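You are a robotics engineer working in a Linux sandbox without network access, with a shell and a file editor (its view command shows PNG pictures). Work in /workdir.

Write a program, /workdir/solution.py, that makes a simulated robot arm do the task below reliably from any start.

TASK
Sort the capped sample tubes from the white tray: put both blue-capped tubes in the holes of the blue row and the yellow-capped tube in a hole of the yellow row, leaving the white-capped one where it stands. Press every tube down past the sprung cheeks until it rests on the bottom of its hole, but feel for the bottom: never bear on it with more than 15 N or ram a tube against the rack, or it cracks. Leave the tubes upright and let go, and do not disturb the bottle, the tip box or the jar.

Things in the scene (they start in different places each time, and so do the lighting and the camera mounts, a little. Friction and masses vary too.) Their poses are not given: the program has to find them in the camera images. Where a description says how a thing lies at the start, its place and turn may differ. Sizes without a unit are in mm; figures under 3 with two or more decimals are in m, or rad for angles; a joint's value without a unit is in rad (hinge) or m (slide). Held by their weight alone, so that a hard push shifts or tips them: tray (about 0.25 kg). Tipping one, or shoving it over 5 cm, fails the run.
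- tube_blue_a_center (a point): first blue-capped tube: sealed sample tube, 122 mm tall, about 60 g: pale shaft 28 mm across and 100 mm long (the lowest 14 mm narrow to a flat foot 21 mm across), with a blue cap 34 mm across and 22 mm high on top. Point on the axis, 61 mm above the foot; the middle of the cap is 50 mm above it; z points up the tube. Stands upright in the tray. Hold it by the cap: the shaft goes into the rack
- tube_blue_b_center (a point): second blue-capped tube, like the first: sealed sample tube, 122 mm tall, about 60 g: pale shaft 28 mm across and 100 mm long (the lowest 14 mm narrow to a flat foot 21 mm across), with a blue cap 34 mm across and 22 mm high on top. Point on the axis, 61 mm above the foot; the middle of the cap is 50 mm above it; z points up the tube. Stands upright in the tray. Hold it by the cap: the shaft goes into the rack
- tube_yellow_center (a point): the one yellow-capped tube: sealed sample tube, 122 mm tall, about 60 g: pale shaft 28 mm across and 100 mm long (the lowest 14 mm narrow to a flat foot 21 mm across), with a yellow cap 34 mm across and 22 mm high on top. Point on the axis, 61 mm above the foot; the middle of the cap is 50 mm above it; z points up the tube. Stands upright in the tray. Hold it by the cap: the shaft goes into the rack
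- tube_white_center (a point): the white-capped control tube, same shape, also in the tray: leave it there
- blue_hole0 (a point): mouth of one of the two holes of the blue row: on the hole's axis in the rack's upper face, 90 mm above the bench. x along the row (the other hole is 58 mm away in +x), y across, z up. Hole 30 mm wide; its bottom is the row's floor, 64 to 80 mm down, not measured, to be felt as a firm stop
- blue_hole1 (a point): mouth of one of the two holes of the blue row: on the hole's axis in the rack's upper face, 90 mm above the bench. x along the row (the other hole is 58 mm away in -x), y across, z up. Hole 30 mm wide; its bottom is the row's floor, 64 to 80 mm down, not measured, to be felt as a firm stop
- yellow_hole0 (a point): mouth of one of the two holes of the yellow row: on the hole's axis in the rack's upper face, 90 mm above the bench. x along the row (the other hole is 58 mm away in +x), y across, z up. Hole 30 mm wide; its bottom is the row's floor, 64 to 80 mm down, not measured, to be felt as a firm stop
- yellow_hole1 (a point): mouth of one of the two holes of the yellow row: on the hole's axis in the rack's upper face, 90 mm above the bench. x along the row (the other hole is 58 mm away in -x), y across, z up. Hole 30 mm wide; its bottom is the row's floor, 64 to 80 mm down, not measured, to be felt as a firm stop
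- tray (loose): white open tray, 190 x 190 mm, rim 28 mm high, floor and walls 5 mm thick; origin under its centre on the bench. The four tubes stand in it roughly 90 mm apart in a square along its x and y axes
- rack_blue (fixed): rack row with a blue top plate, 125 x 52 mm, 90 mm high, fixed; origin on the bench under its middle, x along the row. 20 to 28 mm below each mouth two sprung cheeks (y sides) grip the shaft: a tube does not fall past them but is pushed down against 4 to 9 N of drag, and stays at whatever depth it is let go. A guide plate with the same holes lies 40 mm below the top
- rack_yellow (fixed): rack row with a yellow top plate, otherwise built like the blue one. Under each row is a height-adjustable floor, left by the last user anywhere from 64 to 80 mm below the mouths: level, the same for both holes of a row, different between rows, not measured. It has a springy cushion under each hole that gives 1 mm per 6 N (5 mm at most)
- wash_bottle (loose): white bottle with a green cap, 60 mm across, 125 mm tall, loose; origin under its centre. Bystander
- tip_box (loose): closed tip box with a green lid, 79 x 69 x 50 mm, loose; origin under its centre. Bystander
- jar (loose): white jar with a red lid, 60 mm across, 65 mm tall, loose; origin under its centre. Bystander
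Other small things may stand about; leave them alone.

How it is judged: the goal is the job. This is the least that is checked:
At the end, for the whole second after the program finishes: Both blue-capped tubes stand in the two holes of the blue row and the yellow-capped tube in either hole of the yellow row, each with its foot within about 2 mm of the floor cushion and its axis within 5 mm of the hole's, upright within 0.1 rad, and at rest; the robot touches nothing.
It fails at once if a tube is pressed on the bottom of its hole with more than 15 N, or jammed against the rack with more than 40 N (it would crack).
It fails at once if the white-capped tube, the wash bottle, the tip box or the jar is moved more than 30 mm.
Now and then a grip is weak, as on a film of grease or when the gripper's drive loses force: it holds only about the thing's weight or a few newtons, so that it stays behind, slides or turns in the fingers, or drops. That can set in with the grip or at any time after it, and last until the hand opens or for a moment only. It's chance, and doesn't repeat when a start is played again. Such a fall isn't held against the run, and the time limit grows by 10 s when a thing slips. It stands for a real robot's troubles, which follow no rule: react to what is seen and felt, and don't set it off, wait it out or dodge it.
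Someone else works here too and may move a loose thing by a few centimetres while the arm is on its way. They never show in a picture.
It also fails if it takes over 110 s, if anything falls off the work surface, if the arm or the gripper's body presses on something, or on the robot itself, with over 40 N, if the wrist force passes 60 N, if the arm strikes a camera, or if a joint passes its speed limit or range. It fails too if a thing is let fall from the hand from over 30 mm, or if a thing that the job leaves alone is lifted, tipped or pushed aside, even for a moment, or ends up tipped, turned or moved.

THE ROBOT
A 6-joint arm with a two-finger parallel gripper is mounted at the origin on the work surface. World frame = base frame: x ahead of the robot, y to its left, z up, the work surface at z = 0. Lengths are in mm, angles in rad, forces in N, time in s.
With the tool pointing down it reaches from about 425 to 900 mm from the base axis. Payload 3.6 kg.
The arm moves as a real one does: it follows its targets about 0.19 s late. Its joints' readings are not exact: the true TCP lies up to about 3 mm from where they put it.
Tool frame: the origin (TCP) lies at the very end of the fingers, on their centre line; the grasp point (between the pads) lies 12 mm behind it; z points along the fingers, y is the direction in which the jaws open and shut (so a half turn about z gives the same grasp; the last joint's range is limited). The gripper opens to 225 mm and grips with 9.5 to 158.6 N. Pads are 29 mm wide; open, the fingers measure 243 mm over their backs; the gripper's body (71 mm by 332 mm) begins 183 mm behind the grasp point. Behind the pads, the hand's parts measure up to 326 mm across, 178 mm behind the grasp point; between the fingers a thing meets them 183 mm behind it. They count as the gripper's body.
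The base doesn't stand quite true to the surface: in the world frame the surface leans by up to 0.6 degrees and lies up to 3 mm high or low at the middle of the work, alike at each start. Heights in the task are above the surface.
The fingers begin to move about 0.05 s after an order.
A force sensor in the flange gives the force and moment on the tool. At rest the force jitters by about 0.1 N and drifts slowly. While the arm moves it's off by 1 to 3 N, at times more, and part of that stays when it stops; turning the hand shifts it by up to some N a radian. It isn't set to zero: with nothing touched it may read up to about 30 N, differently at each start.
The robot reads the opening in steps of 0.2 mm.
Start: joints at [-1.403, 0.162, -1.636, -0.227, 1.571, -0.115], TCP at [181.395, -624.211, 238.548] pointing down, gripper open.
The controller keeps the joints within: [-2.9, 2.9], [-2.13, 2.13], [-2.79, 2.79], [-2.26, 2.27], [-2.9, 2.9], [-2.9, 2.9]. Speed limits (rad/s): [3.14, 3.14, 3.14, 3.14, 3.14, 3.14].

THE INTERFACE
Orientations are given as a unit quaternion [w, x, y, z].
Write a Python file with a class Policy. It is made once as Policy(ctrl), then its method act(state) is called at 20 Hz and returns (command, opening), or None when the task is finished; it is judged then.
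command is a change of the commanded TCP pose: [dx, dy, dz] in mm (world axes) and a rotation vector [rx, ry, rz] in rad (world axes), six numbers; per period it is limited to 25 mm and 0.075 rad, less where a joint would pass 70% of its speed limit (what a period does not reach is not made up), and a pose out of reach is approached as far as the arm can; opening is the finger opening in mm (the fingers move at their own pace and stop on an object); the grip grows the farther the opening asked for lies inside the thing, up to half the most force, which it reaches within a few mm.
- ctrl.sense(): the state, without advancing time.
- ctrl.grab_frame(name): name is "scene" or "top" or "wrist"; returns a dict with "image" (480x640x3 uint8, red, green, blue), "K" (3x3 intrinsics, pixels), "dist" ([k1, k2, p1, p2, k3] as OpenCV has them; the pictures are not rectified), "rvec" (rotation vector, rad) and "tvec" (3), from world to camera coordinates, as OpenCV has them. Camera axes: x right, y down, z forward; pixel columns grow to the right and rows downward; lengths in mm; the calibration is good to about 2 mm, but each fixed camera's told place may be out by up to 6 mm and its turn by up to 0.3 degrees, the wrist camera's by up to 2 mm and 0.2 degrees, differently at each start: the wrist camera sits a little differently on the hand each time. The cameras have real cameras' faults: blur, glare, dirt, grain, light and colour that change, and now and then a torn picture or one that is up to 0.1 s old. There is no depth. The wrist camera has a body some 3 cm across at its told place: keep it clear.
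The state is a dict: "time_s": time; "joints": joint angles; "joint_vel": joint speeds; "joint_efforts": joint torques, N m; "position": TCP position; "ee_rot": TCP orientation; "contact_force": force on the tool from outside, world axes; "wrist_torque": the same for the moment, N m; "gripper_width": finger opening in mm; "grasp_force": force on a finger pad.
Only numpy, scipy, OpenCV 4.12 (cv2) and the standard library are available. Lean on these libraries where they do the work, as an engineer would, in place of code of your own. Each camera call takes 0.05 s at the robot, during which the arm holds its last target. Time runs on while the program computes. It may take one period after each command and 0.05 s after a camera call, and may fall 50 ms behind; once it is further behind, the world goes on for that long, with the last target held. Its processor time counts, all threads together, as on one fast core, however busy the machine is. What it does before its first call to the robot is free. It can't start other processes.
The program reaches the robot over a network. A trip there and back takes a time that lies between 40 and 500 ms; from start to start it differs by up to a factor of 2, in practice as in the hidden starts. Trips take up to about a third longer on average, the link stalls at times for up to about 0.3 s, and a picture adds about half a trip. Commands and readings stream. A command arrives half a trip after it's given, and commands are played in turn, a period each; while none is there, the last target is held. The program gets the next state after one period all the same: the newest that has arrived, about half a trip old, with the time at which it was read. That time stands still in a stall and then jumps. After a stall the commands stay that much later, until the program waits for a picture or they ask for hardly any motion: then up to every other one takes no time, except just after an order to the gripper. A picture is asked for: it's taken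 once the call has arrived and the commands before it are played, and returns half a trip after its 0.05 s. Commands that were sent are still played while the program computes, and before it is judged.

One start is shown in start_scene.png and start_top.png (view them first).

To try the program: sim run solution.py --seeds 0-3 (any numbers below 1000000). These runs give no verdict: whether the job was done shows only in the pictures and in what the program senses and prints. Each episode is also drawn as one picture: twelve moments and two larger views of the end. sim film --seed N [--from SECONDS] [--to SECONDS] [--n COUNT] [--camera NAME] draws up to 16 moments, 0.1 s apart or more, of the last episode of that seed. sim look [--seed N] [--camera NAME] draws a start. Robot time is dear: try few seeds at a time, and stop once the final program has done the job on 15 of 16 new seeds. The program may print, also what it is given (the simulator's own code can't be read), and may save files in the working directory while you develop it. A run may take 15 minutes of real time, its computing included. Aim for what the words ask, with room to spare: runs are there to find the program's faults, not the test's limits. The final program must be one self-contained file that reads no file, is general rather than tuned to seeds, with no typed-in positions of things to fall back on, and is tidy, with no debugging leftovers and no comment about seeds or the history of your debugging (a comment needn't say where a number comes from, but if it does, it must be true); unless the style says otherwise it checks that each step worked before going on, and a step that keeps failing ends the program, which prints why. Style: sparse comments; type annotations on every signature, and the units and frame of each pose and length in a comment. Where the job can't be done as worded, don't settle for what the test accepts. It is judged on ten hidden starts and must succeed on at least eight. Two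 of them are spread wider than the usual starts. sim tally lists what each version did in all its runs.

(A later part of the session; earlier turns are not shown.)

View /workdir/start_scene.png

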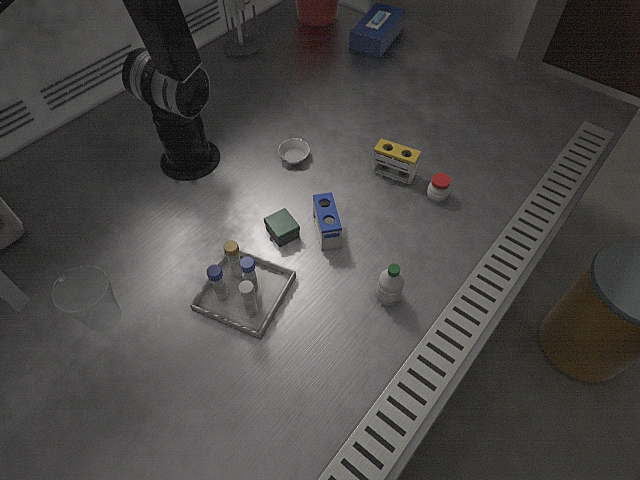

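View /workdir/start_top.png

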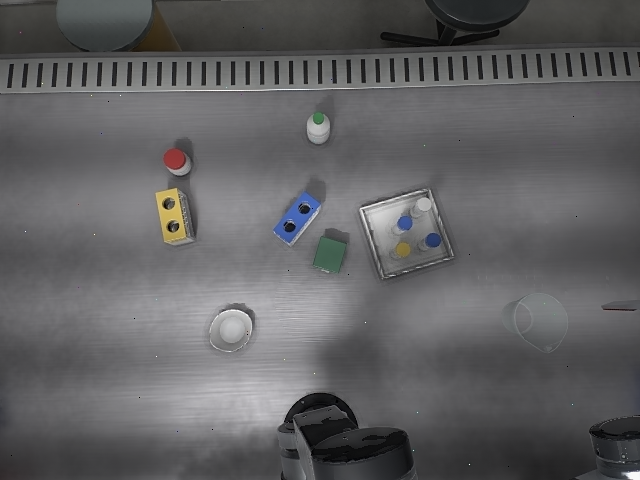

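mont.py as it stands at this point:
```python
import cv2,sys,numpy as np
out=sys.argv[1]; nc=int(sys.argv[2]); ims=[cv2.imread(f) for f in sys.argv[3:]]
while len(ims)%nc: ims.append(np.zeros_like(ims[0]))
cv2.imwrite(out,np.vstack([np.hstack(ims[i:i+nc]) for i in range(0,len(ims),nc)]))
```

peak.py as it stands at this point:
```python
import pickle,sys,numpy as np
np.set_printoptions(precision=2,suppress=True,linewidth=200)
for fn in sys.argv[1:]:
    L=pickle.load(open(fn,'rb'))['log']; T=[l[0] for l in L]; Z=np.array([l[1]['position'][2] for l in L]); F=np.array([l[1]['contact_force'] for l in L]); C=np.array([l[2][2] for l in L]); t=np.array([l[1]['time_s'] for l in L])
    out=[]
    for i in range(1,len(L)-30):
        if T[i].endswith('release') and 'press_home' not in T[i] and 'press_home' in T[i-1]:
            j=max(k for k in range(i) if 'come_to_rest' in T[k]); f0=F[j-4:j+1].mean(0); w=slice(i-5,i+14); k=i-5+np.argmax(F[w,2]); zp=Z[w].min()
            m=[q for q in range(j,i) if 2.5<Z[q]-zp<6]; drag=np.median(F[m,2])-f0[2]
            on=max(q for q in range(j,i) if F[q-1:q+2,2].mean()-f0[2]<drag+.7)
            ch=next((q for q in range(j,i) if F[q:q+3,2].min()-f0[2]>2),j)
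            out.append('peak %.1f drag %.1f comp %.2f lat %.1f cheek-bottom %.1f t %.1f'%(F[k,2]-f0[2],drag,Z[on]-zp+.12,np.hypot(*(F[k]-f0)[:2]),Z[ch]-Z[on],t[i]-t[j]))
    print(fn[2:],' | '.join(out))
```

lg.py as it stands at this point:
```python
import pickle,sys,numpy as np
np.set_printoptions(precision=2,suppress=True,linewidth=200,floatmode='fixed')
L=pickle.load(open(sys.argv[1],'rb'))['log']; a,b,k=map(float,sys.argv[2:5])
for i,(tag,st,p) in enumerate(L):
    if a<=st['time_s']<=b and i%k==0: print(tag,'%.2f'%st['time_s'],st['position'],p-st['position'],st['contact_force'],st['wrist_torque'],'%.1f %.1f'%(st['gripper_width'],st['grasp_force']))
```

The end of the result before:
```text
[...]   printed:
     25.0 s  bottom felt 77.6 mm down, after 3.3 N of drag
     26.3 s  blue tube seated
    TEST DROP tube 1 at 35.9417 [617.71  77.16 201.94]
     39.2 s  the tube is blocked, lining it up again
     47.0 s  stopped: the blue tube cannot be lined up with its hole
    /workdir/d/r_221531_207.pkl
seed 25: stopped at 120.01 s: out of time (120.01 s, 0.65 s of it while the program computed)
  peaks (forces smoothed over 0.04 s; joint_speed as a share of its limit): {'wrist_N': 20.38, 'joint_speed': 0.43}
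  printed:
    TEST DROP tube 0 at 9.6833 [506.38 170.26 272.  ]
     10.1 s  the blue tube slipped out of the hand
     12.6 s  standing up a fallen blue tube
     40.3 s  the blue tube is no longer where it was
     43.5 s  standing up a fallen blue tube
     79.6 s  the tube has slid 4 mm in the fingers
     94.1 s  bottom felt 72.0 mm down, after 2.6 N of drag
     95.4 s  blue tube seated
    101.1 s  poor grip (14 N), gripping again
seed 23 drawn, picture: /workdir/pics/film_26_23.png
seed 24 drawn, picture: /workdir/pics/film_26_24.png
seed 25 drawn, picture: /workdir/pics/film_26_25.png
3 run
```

```bash
cd /workdir; ls -t d | head -5; python3 an.py d/r_221406_479.pkl g g1.png; python3 an.py d/r_221532_1520.pkl g g2.png; python3 mont.py g.png 1 g1.png g2.png; python3 peak.py d/r_221406_479.pkl d/r_221532_1520.pkl; python3 lg.py d/r_221531_207.pkl 35.5 40 2 | cut -c1-170;  python3 an.py d/r_221531_207.pkl n | grep -E "foot|cap"| tail -9; python3 lg.py d/r_221406_479.pkl 76.5 94 8 | cut -c1-170
```

View /workdir/g.png

```text
r_221531_104.pkl
r_221532_1520.pkl
r_221531_207.pkl
r_221406_479.pkl
r_221235_731.pkl
r_221406_479.pkl peak 10.9 drag 3.1 comp 1.49 lat 4.9 cheek-bottom 48.6 t 13.0 | peak 1.5 drag 0.2 comp 1.85 lat 0.4 cheek-bottom 13.9 t 1.6 | peak 11.4 drag 3.3 comp 2.18 lat 5.5 cheek-bottom 43.5 t 13.9
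r_221532_1520.pkl peak 9.5 drag 2.8 comp 1.51 lat 3.2 cheek-bottom 35.6 t 9.0 | peak 11.0 drag 3.4 comp 1.82 lat 5.0 cheek-bottom 36.8 t 9.5
/insert/insert/line_up/hold_above/move 35.54 [588.62  80.74 272.49] [ 11.14  -1.11 -27.46] [-1.64 -5.68  5.08] [0.00 0.20 0.17] 32.5 79.3
/insert/insert/line_up/hold_above/move 35.66 [590.25  80.76 272.43] [ 16.34  -2.07 -43.81] [-1.77 -5.43  4.47] [0.00 0.29 0.16] 32.5 79.3
/insert/insert/line_up/hold_above/move 35.73 [593.24  80.79 272.17] [ 19.31  -2.92 -57.83] [-1.45 -4.93  8.50] [-0.04  0.22  0.16] 32.5 79.3
/insert/insert/line_up/hold_above/move 35.85 [598.05  80.84 261.90] [ 18.25  -3.49 -56.59] [-2.25 -6.40  7.53] [-0.00  0.31  0.14] 32.5 79.3
/insert/insert/line_up/hold_above/move 35.94 [602.34  80.88 249.02] [ 15.36  -3.73 -47.08] [-2.01 -4.82  6.34] [0.00 0.23 0.16] 32.5 79.3
/insert/insert/line_up/look 36.05 [608.66  80.95 232.93] [  9.16  -3.81 -31.27] [-0.72 -4.67  4.49] [-0.01  0.17  0.15] 32.5 79.3
/insert/insert/line_up/look 36.16 [613.92  80.74 218.99] [  3.91  -3.60 -17.33] [ 0.39 -4.58  2.98] [0.03 0.10 0.17] 32.5 79.3
/insert/insert/line_up/look 36.25 [616.53  79.90 210.97] [ 1.29 -2.76 -9.31] [ 0.54 -5.38  3.96] [-0.01  0.13  0.17] 36.0 0.0
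/insert/insert/line_up/look 36.35 [617.75  78.77 206.00] [ 0.07 -1.63 -4.34] [-0.64 -4.60  4.34] [0.02 0.16 0.16] 39.6 0.0
/insert/insert/line_up/hold_above/move 36.46 [618.18  77.82 203.88] [-0.88 -0.64 -2.22] [-0.97 -4.93  4.93] [0.01 0.17 0.15] 39.3 0.0
/insert/insert/line_up/hold_above/move 36.90 [618.56  77.22 203.12] [-6.03  0.37 -1.46] [-1.60 -3.94 10.48] [0.56 0.28 0.15] 29.6 79.3
/insert/insert/line_up/hold_above/move 37.02 [618.57  77.21 203.12] [-12.57   0.95  -1.45] [-1.04 -4.15 10.32] [0.57 0.26 0.15] 29.6 79.3
/insert/insert/line_up/hold_above/move 37.10 [618.54  77.21 203.09] [-14.83   1.14  -1.42] [-0.91 -3.75 12.46] [0.60 0.31 0.15] 29.6 79.3
/insert/insert/come_to_rest 37.21 [618.39  77.22 202.88] [-14.67   1.14  -1.21] [-2.06 -3.49 26.00] [0.70 0.71 0.15] 29.6 79.4
/insert/insert/come_to_rest 37.30 [617.24  77.33 202.65] [-13.53   1.02  -0.98] [-1.55 -3.59 30.49] [0.87 0.66 0.14] 29.6 79.5
/insert/insert/come_to_rest 37.38 [614.67  77.67 202.48] [-10.96   0.69  -0.81] [-1.90 -2.83 24.86] [1.33 0.52 0.13] 29.6 79.5
/insert/insert/come_to_rest 37.49 [611.33  78.10 202.19] [-7.61  0.26 -0.52] [-1.77 -1.55 22.67] [1.56 0.48 0.15] 29.6 79.6
/insert/insert/come_to_rest 37.62 [609.60  78.28 201.98] [-5.88  0.08 -0.31] [-2.07 -1.40 22.21] [1.62 0.51 0.14] 29.6 79.6
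/insert/insert/come_to_rest 37.71 [609.19  78.30 201.93] [-5.48  0.05 -0.26] [-1.96 -1.21 21.83] [1.64 0.51 0.15] 29.6 79.6
/insert/insert/come_to_rest 37.81 [609.04  78.31 201.90] [-5.32  0.05 -0.23] [-2.13 -1.10 22.08] [1.64 0.51 0.16] 29.6 79.6
/insert/insert/come_to_rest 37.91 [608.99  78.30 201.90] [-5.27  0.05 -0.23] [-1.61 -1.56 22.36] [1.64 0.51 0.14] 29.6 79.6
/insert/insert/come_to_rest 38.02 [608.97  78.30 201.90] [-5.25  0.06 -0.22] [-1.79 -1.70 22.32] [1.65 0.51 0.15] 29.6 79.6
/insert/insert/come_to_rest 38.11 [608.96  78.30 201.89] [-5.25  0.06 -0.22] [-1.66 -1.45 22.02] [1.65 0.52 0.15] 29.6 79.6
/insert/insert/come_to_rest 38.18 [608.96  78.30 201.89] [-5.24  0.06 -0.22] [-1.89 -1.78 22.38] [1.65 0.52 0.16] 29.6 79.6
/insert/insert/come_to_rest 38.32 [608.96  78.30 201.90] [-5.24  0.06 -0.23] [-2.01 -1.38 22.26] [1.65 0.51 0.14] 29.6 79.6
/insert/insert/come_to_rest 38.42 [608.96  78.29 201.89] [-5.24  0.06 -0.22] [-1.92 -1.60 22.20] [1.64 0.53 0.15] 29.6 79.6
/insert/insert/come_to_rest 38.50 [608.96  78.30 201.89] [-5.24  0.06 -0.22] [-1.88 -1.47 22.42] [1.64 0.51 0.15] 29.6 79.6
/insert/insert/come_to_rest 38.59 [608.96  78.30 201.90] [-5.24  0.06 -0.23] [-1.66 -1.54 22.10] [1.65 0.52 0.13] 29.6 79.6
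/insert/insert/press_home/run 38.70 [608.96  78.29 201.89] [ 0.00  0.00 -0.60] [-1.82 -1.50 22.29] [1.64 0.51 0.15] 29.6 79.6
/insert/insert/press_home/run 38.81 [608.96  78.30 201.89] [ 0.00  0.00 -2.00] [-1.89 -1.67 22.47] [1.64 0.53 0.14] 29.6 79.6
/insert/insert/press_home/run 38.91 [608.96  78.30 201.89] [ 0.00 -0.00 -4.10] [-2.16 -1.76 22.37] [1.64 0.50 0.14] 29.6 79.6
/insert/insert/press_home/run 39.01 [608.96  78.30 201.89] [ 0.00  0.00 -6.30] [-1.77 -1.42 22.58] [1.64 0.51 0.15] 29.6 79.6
/insert/insert/press_home 39.11 [608.80  78.30 201.73] [ 0.16 -0.00  0.00] [-3.35 -1.17 33.83] [1.68 1.17 0.14] 29.6 79.8
/insert/insert/move_to_height/move 39.20 [608.57  78.30 201.49] [ 0.39 -0.00  0.17] [-6.13 -1.28 47.94] [1.77 2.19 0.13] 29.6 79.9
/insert/insert/line_up/lift/move 39.30 [609.45  78.29 201.48] [-0.49  0.01  1.32] [-6.35 -2.17 55.23] [1.34 2.50 0.13] 29.6 79.9
/insert/insert/line_up/lift/move 39.42 [610.52  78.27 201.56] [-1.56  0.03  3.95] [-7.07 -1.64 56.39] [1.59 2.42 0.12] 29.6 79.9
/insert/insert/line_up/lift/move 39.52 [610.05  78.27 201.61] [-1.09  0.03  5.05] [-5.32 -1.41 47.77] [1.77 1.79 0.15] 29.6 79.9
/insert/insert/line_up/lift/move 39.58 [609.15  78.27 201.46] [-0.19  0.02  7.94] [-5.26 -0.53 49.02] [2.00 1.98 0.15] 29.6 79.9
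/insert/insert/line_up/lift/move 39.71 [607.11  78.26 201.20] [ 1.85  0.04 19.44] [-4.56  0.06 38.26] [2.27 1.42 0.16] 29.9 80.0
/insert/insert/line_up/lift/move 39.82 [605.39  78.23 201.09] [ 3.57  0.06 38.24] [-2.93 -0.74 26.46] [2.22 0.71 0.19] 29.9 79.9
/insert/insert/line_up/lift/move 39.90 [604.40  78.17 201.05] [ 4.56  0.12 56.98] [-1.31 -3.00 19.22] [1.47 0.20 0.17] 29.9 79.7
9 wrist 31.8 fit_cap (array([ 440.18, -210.95,  127.  ]), 1.0)
10 wrist 35.2 fit_cap (array([587.69,  80.8 , 297.65]), 0.9333333333333333)
11 wrist 36.8 fit_foot (array([619.28,  80.39, 106.56]), 1.0)
12 wrist 41.3 fit_cap (array([583.32,  81.57, 306.29]), 0.6)
13 wrist 42.8 fit_foot (array([610.6 ,  77.3 , 105.85]), 0.88)
14 wrist 43.8 fit_foot (array([607.39,  77.42, 102.13]), 0.88)
15 wrist 44.9 fit_foot (array([608.62,  76.83, 105.38]), 0.88)
16 wrist 45.9 fit_foot (array([608.28,  76.87, 105.33]), 0.92)
17 wrist 47.0 fit_foot (array([607.7 ,  77.11, 105.41]), 0.88)
/insert/press_home/press_home/run 76.78 [453.33 195.35 171.26] [-0.02  0.29 -8.04] [ -2.57 -12.79 -20.93] [-0.76  0.70 -0.31] 33.2 27.0
/insert/press_home/press_home/run 77.16 [453.34 195.35 164.11] [-0.03  0.29 -8.18] [ -2.62 -13.20 -20.95] [-0.77  0.69 -0.33] 33.2 27.0
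/insert/press_home/press_home/run 77.58 [453.35 195.36 156.43] [-0.04  0.28 -8.04] [ -2.26 -13.43 -21.10] [-0.68  0.69 -0.33] 33.2 27.0
/insert/press_home/press_home/grip 77.95 [453.14 195.30 149.68] [ 0.17  0.34 -1.29] [ -2.68 -12.99 -21.26] [-0.79  0.69 -0.30] 41.5 0.0
/insert/press_home/press_home/grip/look 78.38 [453.33 195.35 148.91] [-0.02  0.29 -0.53] [ -2.94 -13.44 -20.30] [-0.76  0.70 -0.31] 50.0 0.0
/insert/press_home/press_home/run 79.08 [453.34 195.35 148.92] [-0.03  0.29 -1.73] [ -2.90 -13.90 -19.39] [-0.96  0.79 -0.31] 32.2 79.3
/insert/press_home/press_home/run 79.47 [453.67 195.44 147.44] [-0.38  0.19 -8.17] [ -3.45 -13.32 -16.56] [-0.92  0.92 -0.31] 32.2 79.3
/insert/press_home/press_home/run 79.88 [453.39 195.36 140.14] [-0.10  0.26 -7.76] [ -2.21 -13.51 -17.22] [-0.83  0.39 -0.31] 32.2 79.3
/insert/press_home/press_home/run 80.26 [453.57 195.40 134.42] [-0.26  0.23 -8.19] [ -0.79 -13.41 -17.23] [-0.78 -0.09 -0.32] 32.2 79.3
/insert/press_home/press_home/run 80.67 [454.65 195.59 128.91] [-1.12 -0.09 -3.85] [  1.14 -16.90  -9.61] [-2.12 -0.57 -0.34] 32.2 79.3
/insert/press_home/press_home/run 81.08 [455.12 195.67 127.11] [-1.17 -0.60 -2.17] [  2.05 -17.94  -8.17] [-2.70 -0.62 -0.33] 32.2 79.3
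/insert/press_home/press_home/run 81.45 [455.20 195.69 126.87] [-0.83 -1.09 -2.04] [  1.44 -18.62  -8.09] [-2.86 -0.49 -0.33] 32.2 79.3
/insert/press_home/press_home/run 81.85 [455.26 195.70 126.62] [-0.46 -1.58 -1.92] [  1.66 -18.54  -8.98] [-2.85 -0.62 -0.32] 32.2 79.3
/insert/press_home/press_home/run 82.28 [455.33 195.72 126.36] [-0.14 -2.10 -1.78] [  1.59 -17.92  -7.91] [-2.86 -0.61 -0.31] 32.2 79.3
/insert/press_home/press_home/run 82.67 [455.45 195.61 126.14] [ 0.14 -2.43 -1.80] [  1.01 -15.88  -9.32] [-1.90 -0.30 -0.33] 32.2 79.3
/insert/press_home/press_home/run 83.08 [455.68 195.28 125.73] [ 0.17 -2.22 -2.03] [ -1.22 -14.20 -11.37] [-1.13  0.23 -0.32] 32.2 79.3
/insert/press_home/press_home/run 83.47 [455.84 195.18 125.05] [ 0.08 -2.14 -2.02] [ -0.98 -13.55 -11.14] [-0.97  0.24 -0.32] 32.2 79.3
/insert/press_home/press_home/run 83.87 [455.96 195.15 124.44] [ 0.07 -2.13 -2.02] [ -0.03 -13.34 -12.36] [-0.95 -0.03 -0.31] 32.2 79.3
/insert/press_home/press_home/run 84.28 [456.09 195.13 123.82] [ 0.10 -2.12 -2.02] [ -0.16 -13.81 -11.49] [-1.03  0.04 -0.32] 32.2 79.3
/insert/press_home/press_home/run 84.67 [456.24 195.11 123.21] [ 0.09 -2.13 -2.01] [ -0.74 -13.88 -10.58] [-1.08  0.27 -0.31] 32.2 79.3
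/insert/press_home/press_home/run 85.05 [456.33 195.08 122.59] [ 0.14 -2.12 -2.03] [ -0.35 -13.75 -10.99] [-1.02  0.18 -0.32] 32.2 79.3
/insert/press_home/press_home/run 85.46 [456.45 195.06 121.91] [ 0.15 -2.13 -1.99] [ -0.75 -13.92 -11.01] [-0.98  0.20 -0.31] 32.2 79.3
/insert/press_home/press_home/run 85.88 [456.57 195.03 121.21] [ 0.16 -2.12 -1.90] [ -1.07 -13.71 -10.26] [-0.99  0.37 -0.32] 32.2 79.3
/insert/press_home/press_home/run 86.26 [456.67 195.02 120.61] [ 0.18 -2.12 -2.02] [ -0.54 -13.27 -11.33] [-0.98  0.33 -0.32] 32.2 79.3
/insert/press_home/press_home/run 86.67 [456.76 195.00 119.88] [ 0.21 -2.11 -1.91] [ -0.62 -13.36 -10.47] [-0.96  0.45 -0.32] 32.2 79.3
/insert/press_home/press_home/run 87.07 [456.85 194.98 119.22] [ 0.24 -2.09 -1.97] [ -1.09 -13.46 -10.85] [-0.96  0.47 -0.33] 32.2 79.3
/insert/press_home/press_home/run 87.47 [456.94 194.97 118.46] [ 0.25 -2.10 -1.98] [ -0.50 -13.62 -11.04] [-0.96  0.46 -0.32] 32.2 79.3
/insert/press_home/press_home/run 87.87 [457.02 194.96 117.69] [ 0.29 -2.10 -2.00] [ -0.59 -13.08 -11.59] [-0.92  0.40 -0.32] 32.2 79.3
/insert/press_home/press_home/run 88.27 [457.09 194.95 116.86] [ 0.32 -2.09 -1.99] [ -0.75 -13.18 -11.91] [-0.85  0.43 -0.31] 32.2 79.3
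/insert/press_home/press_home/run 88.67 [457.14 194.94 115.98] [ 0.34 -2.06 -1.97] [ -0.47 -12.66 -12.18] [-0.84  0.40 -0.30] 32.2 79.3
/insert/press_home/press_home/run 89.08 [457.19 194.95 115.09] [ 0.37 -2.06 -1.98] [ -1.22 -13.73 -12.80] [-0.90  0.44 -0.31] 32.2 79.3
/insert/press_home/press_home/run 89.46 [457.24 194.96 114.22] [ 0.40 -2.07 -2.00] [ -0.79 -13.43 -12.03] [-0.97  0.43 -0.32] 32.2 79.3
/insert/press_home/press_home/run 89.87 [457.30 194.97 113.29] [ 0.42 -2.11 -1.98] [ -1.20 -13.62 -11.50] [-1.02  0.49 -0.32] 32.2 79.3
/insert/press_home/press_home/run 90.25 [457.36 194.99 112.40] [ 0.44 -2.14 -2.00] [ -0.61 -13.58 -12.20] [-1.06  0.45 -0.32] 32.2 79.3
/insert/press_home/press_home/run 90.67 [457.41 195.00 111.45] [ 0.46 -2.19 -1.99] [ -0.95 -13.72 -12.56] [-1.10  0.43 -0.31] 32.2 79.3
/insert/press_home/press_home/run 91.07 [457.47 195.01 110.52] [ 0.47 -2.23 -1.88] [ -1.04 -14.30 -11.46] [-1.19  0.57 -0.31] 32.2 79.3
/insert/press_home/press_home/run 91.47 [457.52 195.02 109.64] [ 0.51 -2.28 -1.97] [ -0.84 -13.94 -12.60] [-1.18  0.38 -0.31] 32.2 79.3
/insert/press_home/press_home/run 91.86 [457.57 195.03 108.73] [ 0.55 -2.33 -1.99] [ -0.38 -13.86 -12.71] [-1.21  0.39 -0.32] 32.2 79.3
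/insert/press_home/press_home/run 92.24 [457.65 194.92 107.77] [ 0.54 -2.20 -2.01] [ -0.97 -12.70 -13.10] [-0.70  0.49 -0.32] 32.2 79.3
/insert/press_home/press_home/run 92.67 [457.73 194.91 106.71] [ 0.54 -2.17 -1.97] [ -1.30 -12.67 -11.98] [-0.84  0.59 -0.30] 32.2 79.3
/insert/press_home/press_home/run 93.08 [457.87 194.94 105.84] [ 0.39 -2.19 -1.64] [ -3.08 -14.13  -9.47] [-1.22  1.24 -0.30] 32.2 79.3
/release 93.47 [457.94 194.96 105.40] [ 0.31 -2.22  0.05] [ -3.59 -14.07  -8.34] [-1.22  1.42 -0.30] 32.2 79.3
/move_to_height/move 93.87 [458.01 194.44 105.18] [ 0.24 -1.71  5.71] [ -2.94 -12.81 -20.51] [-0.75  0.71 -0.31] 47.9 0.0
```

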